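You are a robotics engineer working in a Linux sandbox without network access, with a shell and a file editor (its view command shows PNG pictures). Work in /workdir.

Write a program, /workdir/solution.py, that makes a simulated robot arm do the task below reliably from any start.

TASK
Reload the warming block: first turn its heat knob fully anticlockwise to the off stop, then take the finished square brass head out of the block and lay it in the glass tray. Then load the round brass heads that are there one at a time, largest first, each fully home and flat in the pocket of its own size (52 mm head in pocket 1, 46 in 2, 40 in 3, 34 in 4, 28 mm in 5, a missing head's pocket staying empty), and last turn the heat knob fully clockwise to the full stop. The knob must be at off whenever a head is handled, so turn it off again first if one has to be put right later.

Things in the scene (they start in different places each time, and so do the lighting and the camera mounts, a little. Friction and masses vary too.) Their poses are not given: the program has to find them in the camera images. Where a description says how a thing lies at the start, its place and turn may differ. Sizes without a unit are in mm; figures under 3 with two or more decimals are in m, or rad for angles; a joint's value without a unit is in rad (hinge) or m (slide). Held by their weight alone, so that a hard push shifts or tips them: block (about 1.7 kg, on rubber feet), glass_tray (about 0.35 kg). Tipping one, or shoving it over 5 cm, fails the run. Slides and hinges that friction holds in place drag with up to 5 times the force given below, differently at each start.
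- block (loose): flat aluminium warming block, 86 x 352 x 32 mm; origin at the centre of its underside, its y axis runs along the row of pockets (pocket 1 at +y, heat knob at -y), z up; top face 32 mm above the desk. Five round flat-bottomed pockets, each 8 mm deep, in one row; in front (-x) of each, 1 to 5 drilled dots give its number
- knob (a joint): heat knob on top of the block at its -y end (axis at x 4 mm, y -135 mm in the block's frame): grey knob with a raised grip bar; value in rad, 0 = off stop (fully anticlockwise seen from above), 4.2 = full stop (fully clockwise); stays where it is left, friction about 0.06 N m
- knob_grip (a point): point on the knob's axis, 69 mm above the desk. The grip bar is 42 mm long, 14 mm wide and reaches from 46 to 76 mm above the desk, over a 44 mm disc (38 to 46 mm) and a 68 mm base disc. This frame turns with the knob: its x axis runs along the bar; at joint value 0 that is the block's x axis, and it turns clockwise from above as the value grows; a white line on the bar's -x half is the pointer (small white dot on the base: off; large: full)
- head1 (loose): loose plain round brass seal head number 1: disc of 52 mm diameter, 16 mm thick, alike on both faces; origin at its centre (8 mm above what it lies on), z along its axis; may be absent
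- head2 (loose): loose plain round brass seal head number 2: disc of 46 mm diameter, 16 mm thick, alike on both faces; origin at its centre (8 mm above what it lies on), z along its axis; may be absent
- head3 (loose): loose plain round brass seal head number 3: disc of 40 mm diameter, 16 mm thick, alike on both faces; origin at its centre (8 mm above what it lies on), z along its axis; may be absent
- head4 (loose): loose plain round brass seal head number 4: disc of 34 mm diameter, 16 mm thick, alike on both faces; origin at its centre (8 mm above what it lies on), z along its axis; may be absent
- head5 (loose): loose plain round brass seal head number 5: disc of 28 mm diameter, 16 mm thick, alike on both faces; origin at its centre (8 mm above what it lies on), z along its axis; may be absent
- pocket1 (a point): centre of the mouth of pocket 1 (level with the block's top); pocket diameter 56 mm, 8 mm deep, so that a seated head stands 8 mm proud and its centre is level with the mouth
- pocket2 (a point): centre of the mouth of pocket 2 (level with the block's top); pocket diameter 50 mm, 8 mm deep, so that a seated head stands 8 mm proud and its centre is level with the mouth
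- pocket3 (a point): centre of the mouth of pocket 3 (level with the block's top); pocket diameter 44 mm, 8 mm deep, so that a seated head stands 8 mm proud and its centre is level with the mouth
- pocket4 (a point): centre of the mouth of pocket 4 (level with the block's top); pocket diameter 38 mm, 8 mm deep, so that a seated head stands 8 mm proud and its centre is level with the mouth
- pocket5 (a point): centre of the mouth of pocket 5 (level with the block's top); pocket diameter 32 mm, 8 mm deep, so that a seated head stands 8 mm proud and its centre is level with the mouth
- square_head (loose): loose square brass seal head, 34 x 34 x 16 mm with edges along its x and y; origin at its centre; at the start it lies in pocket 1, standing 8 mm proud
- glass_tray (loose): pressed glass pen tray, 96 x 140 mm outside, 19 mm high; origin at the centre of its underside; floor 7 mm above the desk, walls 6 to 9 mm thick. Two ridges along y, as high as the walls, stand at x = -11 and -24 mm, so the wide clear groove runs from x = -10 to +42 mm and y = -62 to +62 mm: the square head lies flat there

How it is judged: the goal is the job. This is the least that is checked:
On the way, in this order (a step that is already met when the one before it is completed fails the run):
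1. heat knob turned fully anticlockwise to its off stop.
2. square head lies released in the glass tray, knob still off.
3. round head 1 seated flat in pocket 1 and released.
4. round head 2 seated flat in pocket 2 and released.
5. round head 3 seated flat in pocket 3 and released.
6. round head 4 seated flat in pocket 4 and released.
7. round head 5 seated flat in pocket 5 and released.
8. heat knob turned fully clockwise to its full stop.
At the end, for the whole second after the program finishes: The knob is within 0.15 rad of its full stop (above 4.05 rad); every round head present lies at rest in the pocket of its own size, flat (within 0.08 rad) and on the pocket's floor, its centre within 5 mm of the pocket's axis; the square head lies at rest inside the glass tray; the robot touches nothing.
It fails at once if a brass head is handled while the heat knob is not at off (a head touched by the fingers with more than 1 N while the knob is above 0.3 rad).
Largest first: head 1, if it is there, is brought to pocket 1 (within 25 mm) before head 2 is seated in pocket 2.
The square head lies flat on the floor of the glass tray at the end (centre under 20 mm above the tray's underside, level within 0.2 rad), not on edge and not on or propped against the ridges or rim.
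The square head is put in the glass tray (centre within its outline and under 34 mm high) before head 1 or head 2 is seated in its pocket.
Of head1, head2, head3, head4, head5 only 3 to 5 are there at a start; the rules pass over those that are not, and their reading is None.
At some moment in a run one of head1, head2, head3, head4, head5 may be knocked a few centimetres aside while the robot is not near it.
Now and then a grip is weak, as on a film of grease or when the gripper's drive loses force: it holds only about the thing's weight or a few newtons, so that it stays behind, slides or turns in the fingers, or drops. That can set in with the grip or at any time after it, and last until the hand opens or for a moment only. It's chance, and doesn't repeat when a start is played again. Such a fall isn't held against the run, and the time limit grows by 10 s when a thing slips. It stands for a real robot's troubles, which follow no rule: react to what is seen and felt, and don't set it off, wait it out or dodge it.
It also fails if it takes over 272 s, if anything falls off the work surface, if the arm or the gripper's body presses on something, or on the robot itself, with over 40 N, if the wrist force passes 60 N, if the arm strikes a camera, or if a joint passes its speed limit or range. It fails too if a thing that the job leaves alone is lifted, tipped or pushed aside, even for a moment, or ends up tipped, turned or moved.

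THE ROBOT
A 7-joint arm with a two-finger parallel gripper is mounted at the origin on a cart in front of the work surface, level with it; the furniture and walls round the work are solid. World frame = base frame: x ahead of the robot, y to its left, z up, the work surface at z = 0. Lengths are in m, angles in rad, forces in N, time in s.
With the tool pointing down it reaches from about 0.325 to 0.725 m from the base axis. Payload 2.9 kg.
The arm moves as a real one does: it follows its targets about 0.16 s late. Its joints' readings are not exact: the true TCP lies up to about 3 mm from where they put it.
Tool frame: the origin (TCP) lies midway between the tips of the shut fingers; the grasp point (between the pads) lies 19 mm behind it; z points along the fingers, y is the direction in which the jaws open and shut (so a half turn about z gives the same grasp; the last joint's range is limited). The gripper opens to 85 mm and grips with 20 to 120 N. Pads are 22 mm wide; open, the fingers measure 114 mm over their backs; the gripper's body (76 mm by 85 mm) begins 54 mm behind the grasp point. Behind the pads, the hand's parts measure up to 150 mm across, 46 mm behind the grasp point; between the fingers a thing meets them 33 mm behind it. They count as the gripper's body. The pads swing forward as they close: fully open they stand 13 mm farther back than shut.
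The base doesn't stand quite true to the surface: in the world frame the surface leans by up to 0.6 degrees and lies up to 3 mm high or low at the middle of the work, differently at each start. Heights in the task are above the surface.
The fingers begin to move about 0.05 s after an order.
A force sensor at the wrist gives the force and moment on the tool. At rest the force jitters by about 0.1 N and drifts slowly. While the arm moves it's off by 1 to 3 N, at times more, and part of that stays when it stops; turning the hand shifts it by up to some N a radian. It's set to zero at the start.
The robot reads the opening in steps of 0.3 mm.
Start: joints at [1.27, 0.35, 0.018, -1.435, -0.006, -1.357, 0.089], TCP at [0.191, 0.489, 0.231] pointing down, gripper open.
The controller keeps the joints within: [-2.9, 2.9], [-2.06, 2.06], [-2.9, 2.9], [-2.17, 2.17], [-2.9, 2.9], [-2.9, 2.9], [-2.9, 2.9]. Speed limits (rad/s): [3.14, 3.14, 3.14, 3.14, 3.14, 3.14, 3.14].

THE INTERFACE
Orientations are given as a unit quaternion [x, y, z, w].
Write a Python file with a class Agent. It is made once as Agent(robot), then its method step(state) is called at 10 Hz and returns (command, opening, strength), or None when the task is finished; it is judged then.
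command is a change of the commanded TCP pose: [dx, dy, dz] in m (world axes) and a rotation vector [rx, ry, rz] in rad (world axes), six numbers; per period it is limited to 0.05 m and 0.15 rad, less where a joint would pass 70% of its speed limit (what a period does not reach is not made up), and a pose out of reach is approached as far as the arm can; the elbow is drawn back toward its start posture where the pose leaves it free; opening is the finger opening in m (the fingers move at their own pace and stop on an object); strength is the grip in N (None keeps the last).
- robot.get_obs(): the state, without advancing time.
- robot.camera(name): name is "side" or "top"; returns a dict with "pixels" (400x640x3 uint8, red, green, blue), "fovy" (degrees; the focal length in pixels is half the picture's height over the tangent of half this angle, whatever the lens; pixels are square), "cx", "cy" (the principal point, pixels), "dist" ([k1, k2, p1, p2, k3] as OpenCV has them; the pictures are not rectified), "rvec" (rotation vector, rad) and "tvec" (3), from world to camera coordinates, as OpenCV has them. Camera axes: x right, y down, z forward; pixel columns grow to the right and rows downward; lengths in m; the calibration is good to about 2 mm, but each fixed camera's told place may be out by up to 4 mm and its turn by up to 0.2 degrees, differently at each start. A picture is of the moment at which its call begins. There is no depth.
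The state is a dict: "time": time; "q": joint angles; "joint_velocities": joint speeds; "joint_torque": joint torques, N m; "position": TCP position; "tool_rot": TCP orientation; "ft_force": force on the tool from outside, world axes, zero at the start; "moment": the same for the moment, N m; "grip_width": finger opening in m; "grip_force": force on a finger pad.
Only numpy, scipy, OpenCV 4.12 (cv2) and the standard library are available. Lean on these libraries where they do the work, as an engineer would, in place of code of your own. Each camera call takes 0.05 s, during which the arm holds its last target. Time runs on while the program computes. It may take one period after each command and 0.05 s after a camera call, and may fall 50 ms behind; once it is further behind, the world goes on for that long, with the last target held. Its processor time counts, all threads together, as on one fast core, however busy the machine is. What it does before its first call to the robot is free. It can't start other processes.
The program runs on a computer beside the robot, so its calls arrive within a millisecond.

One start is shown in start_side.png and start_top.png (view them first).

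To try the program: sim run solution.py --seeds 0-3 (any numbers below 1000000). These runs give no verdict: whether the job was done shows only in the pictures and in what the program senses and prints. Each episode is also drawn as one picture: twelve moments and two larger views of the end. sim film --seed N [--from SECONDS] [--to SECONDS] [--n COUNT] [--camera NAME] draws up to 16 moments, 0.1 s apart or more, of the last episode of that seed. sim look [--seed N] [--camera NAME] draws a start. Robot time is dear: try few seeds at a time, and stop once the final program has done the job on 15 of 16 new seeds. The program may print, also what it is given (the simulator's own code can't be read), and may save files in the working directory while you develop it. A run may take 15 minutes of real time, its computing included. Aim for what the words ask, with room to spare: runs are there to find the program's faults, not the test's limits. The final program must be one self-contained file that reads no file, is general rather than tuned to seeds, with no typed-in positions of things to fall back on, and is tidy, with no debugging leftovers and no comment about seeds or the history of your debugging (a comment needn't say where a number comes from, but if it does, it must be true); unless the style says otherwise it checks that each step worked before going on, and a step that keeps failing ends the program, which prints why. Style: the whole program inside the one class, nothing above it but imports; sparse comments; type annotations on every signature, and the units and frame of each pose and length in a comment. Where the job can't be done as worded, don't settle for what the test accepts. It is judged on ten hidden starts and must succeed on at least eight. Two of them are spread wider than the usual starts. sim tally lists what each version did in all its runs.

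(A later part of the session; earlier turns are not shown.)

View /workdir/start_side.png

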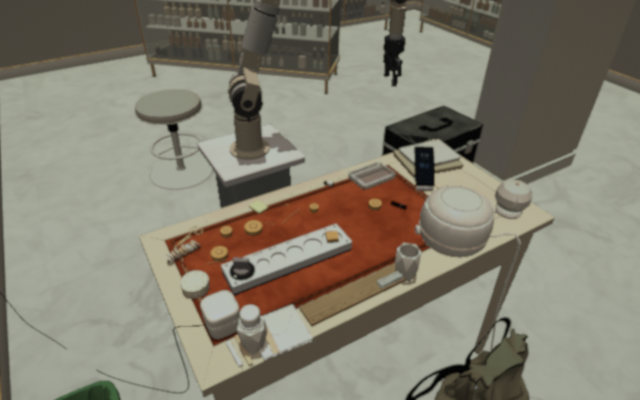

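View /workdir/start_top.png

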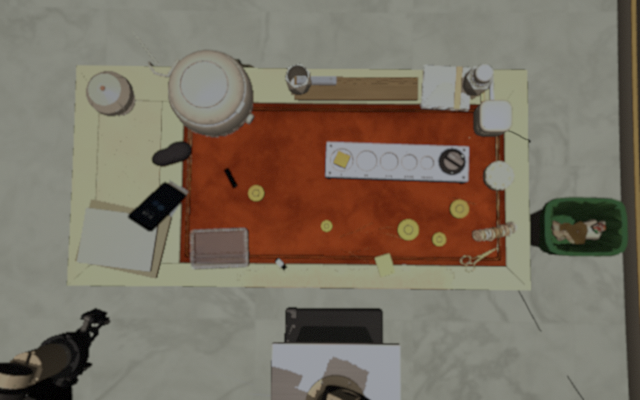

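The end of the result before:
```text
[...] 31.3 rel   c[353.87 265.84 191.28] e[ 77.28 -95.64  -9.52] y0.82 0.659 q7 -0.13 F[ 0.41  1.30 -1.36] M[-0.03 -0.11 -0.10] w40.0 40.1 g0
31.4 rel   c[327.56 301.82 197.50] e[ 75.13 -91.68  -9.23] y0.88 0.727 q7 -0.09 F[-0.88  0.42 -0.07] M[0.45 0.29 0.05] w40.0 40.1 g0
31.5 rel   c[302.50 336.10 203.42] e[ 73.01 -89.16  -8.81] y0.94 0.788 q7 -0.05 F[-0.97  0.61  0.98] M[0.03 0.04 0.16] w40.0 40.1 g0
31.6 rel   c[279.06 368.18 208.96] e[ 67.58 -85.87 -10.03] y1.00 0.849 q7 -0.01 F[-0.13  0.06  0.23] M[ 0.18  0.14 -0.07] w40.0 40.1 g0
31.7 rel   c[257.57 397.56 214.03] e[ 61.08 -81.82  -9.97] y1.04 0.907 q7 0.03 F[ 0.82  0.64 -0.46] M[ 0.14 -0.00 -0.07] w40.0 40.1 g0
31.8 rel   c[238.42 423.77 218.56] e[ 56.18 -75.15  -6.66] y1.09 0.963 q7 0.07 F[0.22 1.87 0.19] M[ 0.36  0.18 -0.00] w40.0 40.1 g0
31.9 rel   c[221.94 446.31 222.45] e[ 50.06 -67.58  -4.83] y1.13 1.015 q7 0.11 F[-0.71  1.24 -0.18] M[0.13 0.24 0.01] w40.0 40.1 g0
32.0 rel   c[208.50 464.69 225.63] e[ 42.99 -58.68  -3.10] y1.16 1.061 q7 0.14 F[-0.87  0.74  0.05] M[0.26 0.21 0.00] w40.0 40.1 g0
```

```bash
cd /workdir; python3 -c "
import pickle,numpy as np
np.set_printoptions(precision=1,suppress=True,linewidth=200,floatmode='fixed')
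L=pickle.load(open('e1.pkl','rb'))
for a,b in zip(L,L[1:]):
    t=b['time']
    if 2.6<t<4.1 or 5.4<t<6.8 or 9.6<t<12.7 or 17.9<t<19.5: print(f'{t:.1f}',(b['q']-a['q'])*1e3,(b['position']-b['cmd'])*1e3-[1.9,-1.35,3.1],b['joint_torque'][:4])
print(L[100]['q']*100)
"
python3 - <<'E'
import sys; sys.path.insert(0,'/workdir')
import os; os.chdir('/workdir')
from vt import *
d=load(13)
a=cv2.resize(d['side'][0]['pixels'][130:370,130:560],None,fx=3.5,fy=3.5,interpolation=cv2.INTER_CUBIC)
c=d['side'][0]
for p in [(.57,-.40),(.71,-.40),(.42,-.37),(.45,.42),(.58,.41),(.78,.3)]:
    for z in (0,.05,.1,.15):
        u=(proj(c,[*p,z])[0]-[130,130]+.5)*3.5; cv2.circle(a,tuple(int(x) for x in u),3,(0,255,0),-1)
cv2.imwrite('m.png',a[...,::-1])
E
```

View /workdir/m.png

View /workdir/pics/film_27_0.png

```text
2.7 [-21.6  16.1  12.3  22.9  -3.8  -5.2   9.8] [-7.9  0.8  3.7] [ -1.3 -23.4  -0.1  16.3]
2.8 [-12.3   9.0  12.2  12.9  -7.1  -2.0   7.7] [-3.0 -1.1  1.8] [ -1.6 -23.6  -0.3  16.3]
2.9 [-6.8  2.7 11.1  4.6 -7.3 -1.4  5.9] [-1.1 -0.8  0.8] [ -2.2 -23.2  -0.4  16.3]
3.0 [-4.8  0.1 10.2  0.7 -7.3 -0.3  4.9] [-0.5 -0.1  0.3] [ -2.3 -25.6  -0.3  16.0]
3.1 [-4.0  0.0  9.5  0.0 -7.0  0.0  4.4] [-0.0  0.8 -0.5] [ -2.4 -31.2  -0.3  14.1]
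3.2 [-3.5  0.0  9.1 -0.0 -6.7 -0.0  4.2] [ 0.4  1.8 -1.2] [ -2.3 -38.5  -0.2  11.1]
3.3 [-2.9  0.0  8.7  0.0 -6.3 -0.0  3.9] [ 0.7  3.1 -1.8] [ -2.3 -47.8  -0.2   7.3]
3.4 [-2.6 -2.2  8.7 -1.9 -5.9  0.3  3.8] [ 0.6  4.6 -1.8] [ -4.1 -46.7  -0.7   6.8]
3.5 [-6.8 -3.7  7.8 -3.4 -5.9 -0.0  3.7] [ 0.0  2.9 -1.3] [ -2.1 -46.5   0.1   6.9]
3.6 [-7.1 -3.6  7.9 -3.1 -5.8  1.6  1.7] [ 0.1  1.2 -0.7] [ -2.2 -46.3   0.1   6.8]
3.7 [-6.9 -3.5 10.1 -3.2 -6.9  1.4 -7.1] [ 0.1  0.6 -0.3] [ -2.4 -46.4   0.1   6.8]
3.8 [ -8.5  -3.9  13.7  -3.9  -9.3   1.6 -25.6] [ 0.0  0.3 -0.2] [ -2.5 -46.3   0.2   6.8]
3.9 [-10.8  -4.6  17.7  -4.7 -12.0   1.7 -45.4] [ 0.0  0.1 -0.1] [ -2.5 -46.2   0.3   6.8]
4.0 [-12.9  -5.3  21.4  -5.7 -14.4   2.0 -65.3] [ 0.0 -0.1 -0.1] [ -2.6 -46.2   0.4   6.9]
4.1 [-15.0  -5.8  24.8  -6.5 -16.3   2.2 -83.5] [ 0.0 -0.1 -0.1] [ -2.5 -46.0   0.6   6.8]
5.5 [ -2.2  -0.1   2.9  -0.4  -1.6   0.0 -51.6] [ 1.5 -0.3  0.2] [ -2.3 -44.4   2.6   6.9]
5.6 [ -0.0   0.0  -0.8  -0.0   0.0  -0.5 -29.6] [ 1.3 -0.8  0.2] [  2.5 -42.9  -1.7   8.2]
5.7 [  2.3  -0.0  -4.4   0.1  -0.0  -1.5 -13.2] [ 0.7 -2.0  0.2] [  2.1 -40.6  -2.4  10.5]
5.8 [ 4.7  0.0 -8.2 -0.1  4.8 -0.8 -6.4] [-0.4 -2.5 -0.0] [  2.2 -37.5  -2.3  13.8]
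5.9 [ 5.4  0.0 -7.9  0.1  5.7 -0.5 -3.9] [-1.5 -2.2 -0.3] [  2.2 -33.7  -2.3  16.9]
6.0 [ 5.6 -0.1 -6.9  3.2  5.1 -0.7 -3.1] [-1.0 -1.3  0.7] [  2.0 -29.2  -2.6  16.2]
6.1 [ 5.1  0.0 -6.9  3.1  4.7  0.0 -2.8] [-0.4 -0.7  1.6] [  2.0 -24.1  -2.6  16.4]
6.2 [ 5.0  0.2 -7.1  2.7  4.6 -0.0 -1.1] [ 0.1 -0.3  2.3] [  2.0 -20.6  -2.6  16.1]
6.3 [ 6.0  2.1 -8.3  2.6  5.6  0.0  8.1] [0.1 0.2 1.8] [  2.2 -21.5  -2.7  16.4]
6.4 [  8.3   2.7 -10.8   3.1   7.6  -0.1  26.3] [-0.0  1.3  1.0] [  2.4 -21.8  -2.7  16.5]
6.5 [ 11.4   2.4 -16.1   3.8  10.1   0.1  46.0] [-0.2  2.0  0.7] [  2.1 -21.6  -3.1  16.5]
6.6 [ 13.5   2.6 -21.0   4.6  12.1   0.0  66.1] [-0.3  1.7  0.6] [  2.2 -21.6  -3.1  16.5]
6.7 [ 15.7   3.1 -23.9   5.2  14.2  -0.0  84.2] [-0.5  1.8  0.5] [  2.1 -21.7  -3.4  16.5]
6.8 [ 17.3   3.6 -26.7   5.8  15.8   0.0  99.9] [-0.6  1.8  0.5] [  2.1 -21.8  -3.6  16.5]
9.7 [-2.8  5.4  4.8 -5.6 -3.0 10.7  2.1] [-0.0  0.0  4.9] [ -2.4 -24.0   0.2   6.6]
9.8 [-2.7  2.6  4.5 -3.6 -3.2  6.4  2.0] [-0.0 -0.0  1.9] [ -2.4 -23.9   0.3   6.5]
9.9 [-2.5  0.4  4.3 -2.0 -3.2  2.9  2.2] [ 0.1 -0.0  0.7] [ -2.4 -23.8   0.3   6.3]
10.0 [-2.5  0.0  4.1 -1.4 -3.2  1.3  2.1] [ 0.0 -0.0  0.0] [ -2.4 -25.8   0.4   6.3]
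10.1 [-2.4 -0.0  4.0 -1.2 -3.0  0.6  2.0] [-0.1 -0.0 -0.6] [ -2.4 -28.4   0.4   6.3]
10.2 [-2.3 -0.1  3.9 -1.1 -3.0  0.4  2.0] [-0.3 -0.1 -1.1] [ -2.4 -31.7   0.4   6.3]
10.3 [-2.2  0.1  3.7 -1.0 -2.8  0.2  1.9] [-0.4 -0.1 -1.0] [ -2.4 -35.6   0.5   6.3]
10.4 [-2.2 -0.0  3.6 -1.0 -2.7  0.5  1.8] [-0.5 -0.1 -0.9] [ -2.4 -39.5   0.5   6.3]
10.5 [-2.1 -0.0  3.4 -1.2 -2.6  0.9  1.8] [-0.6 -0.1 -0.8] [ -2.4 -43.1   0.5   6.3]
10.6 [-2.0 -0.0  3.3 -1.2 -2.5  1.3  1.7] [-0.6 -0.1 -0.8] [ -2.4 -46.5   0.5   6.3]
10.7 [-1.9 -0.1  3.2 -1.4 -2.4  1.3  1.6] [-0.6 -0.1 -0.7] [ -2.4 -48.2   0.5   6.4]
10.8 [-1.8 -1.2  3.0 -1.1 -2.3  1.3  1.6] [-0.4 -0.1  0.1] [ -2.4 -47.1   0.6   6.2]
10.9 [-1.7 -0.9  2.9 -1.2 -2.2  1.3  1.5] [-0.2 -0.0  0.7] [ -2.4 -47.1   0.5   6.2]
11.0 [-1.7 -0.5  2.8 -1.2 -2.1  1.4  1.5] [-0.1 -0.0  1.1] [ -2.4 -47.2   0.6   6.2]
11.1 [-1.6 -0.2  2.7 -1.2 -2.0  1.3  1.3] [-0.0 -0.0  1.3] [ -2.4 -47.2   0.6   6.3]
11.2 [-1.6 -0.0  2.6 -1.2 -2.0  1.3  1.3] [-0.0  0.0  1.4] [ -2.4 -47.0   0.6   6.3]
11.3 [-1.6  0.0  2.5 -1.1 -1.9  1.4  1.3] [ 0.1 -0.0  1.6] [ -2.4 -46.5   0.6   6.2]
11.4 [-1.4  0.0  2.4 -1.0 -1.8  1.3  1.3] [ 0.1 -0.0  1.7] [ -2.4 -45.7   0.6   6.3]
11.5 [-1.4 -0.0  2.3 -1.1 -1.7  1.3  1.2] [0.1 0.0 1.9] [ -2.4 -44.5   0.7   6.2]
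11.6 [-1.3  0.0  2.1 -1.0 -1.7  1.4  1.2] [ 0.2 -0.0  2.0] [ -2.4 -43.1   0.7   6.2]
11.7 [-1.3  0.0  2.2 -1.0 -1.6  1.3  1.1] [0.2 0.0 2.2] [ -2.4 -41.4   0.7   6.2]
11.8 [-1.3  0.0  2.0 -1.0 -1.6  1.3  1.1] [0.3 0.0 2.4] [ -2.4 -39.4   0.7   6.2]
11.9 [-1.2 -0.1  2.0 -0.9 -1.5  1.3  1.0] [0.4 0.0 2.6] [ -2.4 -36.9   0.7   6.2]
12.0 [-1.2  0.0  1.9 -0.9 -1.4  1.3  1.0] [0.5 0.0 2.9] [ -2.4 -34.1   0.7   6.2]
12.1 [-1.1 -0.0  1.8 -0.9 -1.4  1.2  1.0] [0.5 0.1 3.1] [ -2.4 -30.9   0.7   6.2]
12.2 [-1.0  0.0  1.7 -0.9 -1.4  1.3  1.0] [0.6 0.1 3.3] [ -2.4 -27.3   0.8   6.2]
12.3 [-1.1 -0.0  1.7 -0.9 -1.3  1.3  0.9] [0.7 0.1 3.6] [ -2.4 -23.2   0.8   6.2]
12.4 [-1.0  0.7  1.5 -0.8 -1.2  1.3  0.9] [0.7 0.0 3.5] [ -2.4 -23.1   0.8   6.1]
12.5 [-0.9  1.6  1.6 -0.9 -1.2  1.2  0.8] [0.4 0.0 2.7] [ -2.4 -23.4   0.8   6.2]
12.6 [-0.8  0.9  1.5 -0.4 -1.2  0.5  0.8] [0.3 0.0 2.6] [ -2.6 -21.5   0.9   5.3]
12.7 [-0.7  0.2  1.3  0.2 -1.4 -0.7  0.7] [0.3 0.0 2.5] [ -2.8 -20.0   0.9   4.0]
18.0 [-4.2  3.7  5.8 -7.5 -4.1 10.9  2.3] [0.2 0.4 7.8] [ -2.3 -26.8   0.3   7.2]
18.1 [-3.4  2.6  5.6 -5.8 -4.3  8.3  2.3] [0.0 0.0 3.7] [ -2.3 -27.0   0.3   7.2]
18.2 [-2.8  0.9  5.4 -3.8 -4.3  4.9  2.4] [ 0.0 -0.1  1.4] [ -2.4 -27.0   0.3   7.1]
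18.3 [-2.5 -0.0  5.2 -2.3 -4.3  2.3  2.3] [ 0.1 -0.0  0.4] [ -2.3 -28.7   0.4   7.0]
18.4 [-2.4 -0.0  5.2 -1.7 -4.0  1.1  2.2] [-0.0  0.2 -0.5] [ -2.6 -31.7   0.3   7.0]
18.5 [-2.7 -0.0  4.9 -1.5 -4.0  0.5  2.2] [-0.3  0.1 -1.2] [ -2.4 -35.4   0.4   6.9]
18.6 [-2.5  0.0  4.7 -1.3 -3.8  0.4  2.1] [-0.4  0.1 -2.0] [ -2.4 -40.0   0.4   6.9]
18.7 [-2.4 -0.0  4.6 -1.2 -3.6  0.3  2.1] [-0.6  0.1 -2.6] [ -2.4 -45.4   0.5   6.9]
18.8 [-2.2  0.0  4.3 -1.2 -3.5  0.2  1.9] [-0.8  0.1 -3.2] [ -2.4 -51.5   0.5   6.9]
18.9 [-2.2 -0.8  4.3 -1.3 -3.3  0.2  1.9] [-0.8  0.1 -3.3] [ -2.4 -52.7   0.5   7.1]
19.0 [-2.0 -2.5  4.0 -0.9 -3.3  0.3  1.8] [-0.5  0.0 -2.1] [ -2.4 -51.7   0.6   6.9]
19.1 [-2.0 -2.2  3.9 -1.0 -3.1  0.2  1.8] [-0.2  0.0 -1.2] [ -2.5 -51.7   0.6   6.9]
19.2 [-1.9 -1.6  3.7 -1.0 -2.9  0.2  1.6] [-0.1  0.0 -0.6] [ -2.4 -51.7   0.6   6.9]
19.3 [-1.8 -1.2  3.6 -1.0 -2.9  0.2  1.6] [-0.0  0.0 -0.3] [ -2.5 -51.7   0.7   7.0]
19.4 [-1.8 -0.9  3.4 -0.9 -2.7  0.2  1.5] [ 0.0 -0.0 -0.1] [ -2.4 -51.7   0.7   7.0]
19.5 [-1.7 -0.7  3.3 -0.9 -2.5  0.1  1.5] [-0.0  0.0 -0.1] [ -2.4 -51.7   0.7   7.0]
[  15.4   72.5   -4.5 -136.4    2.7 -105.2    5.6]
```

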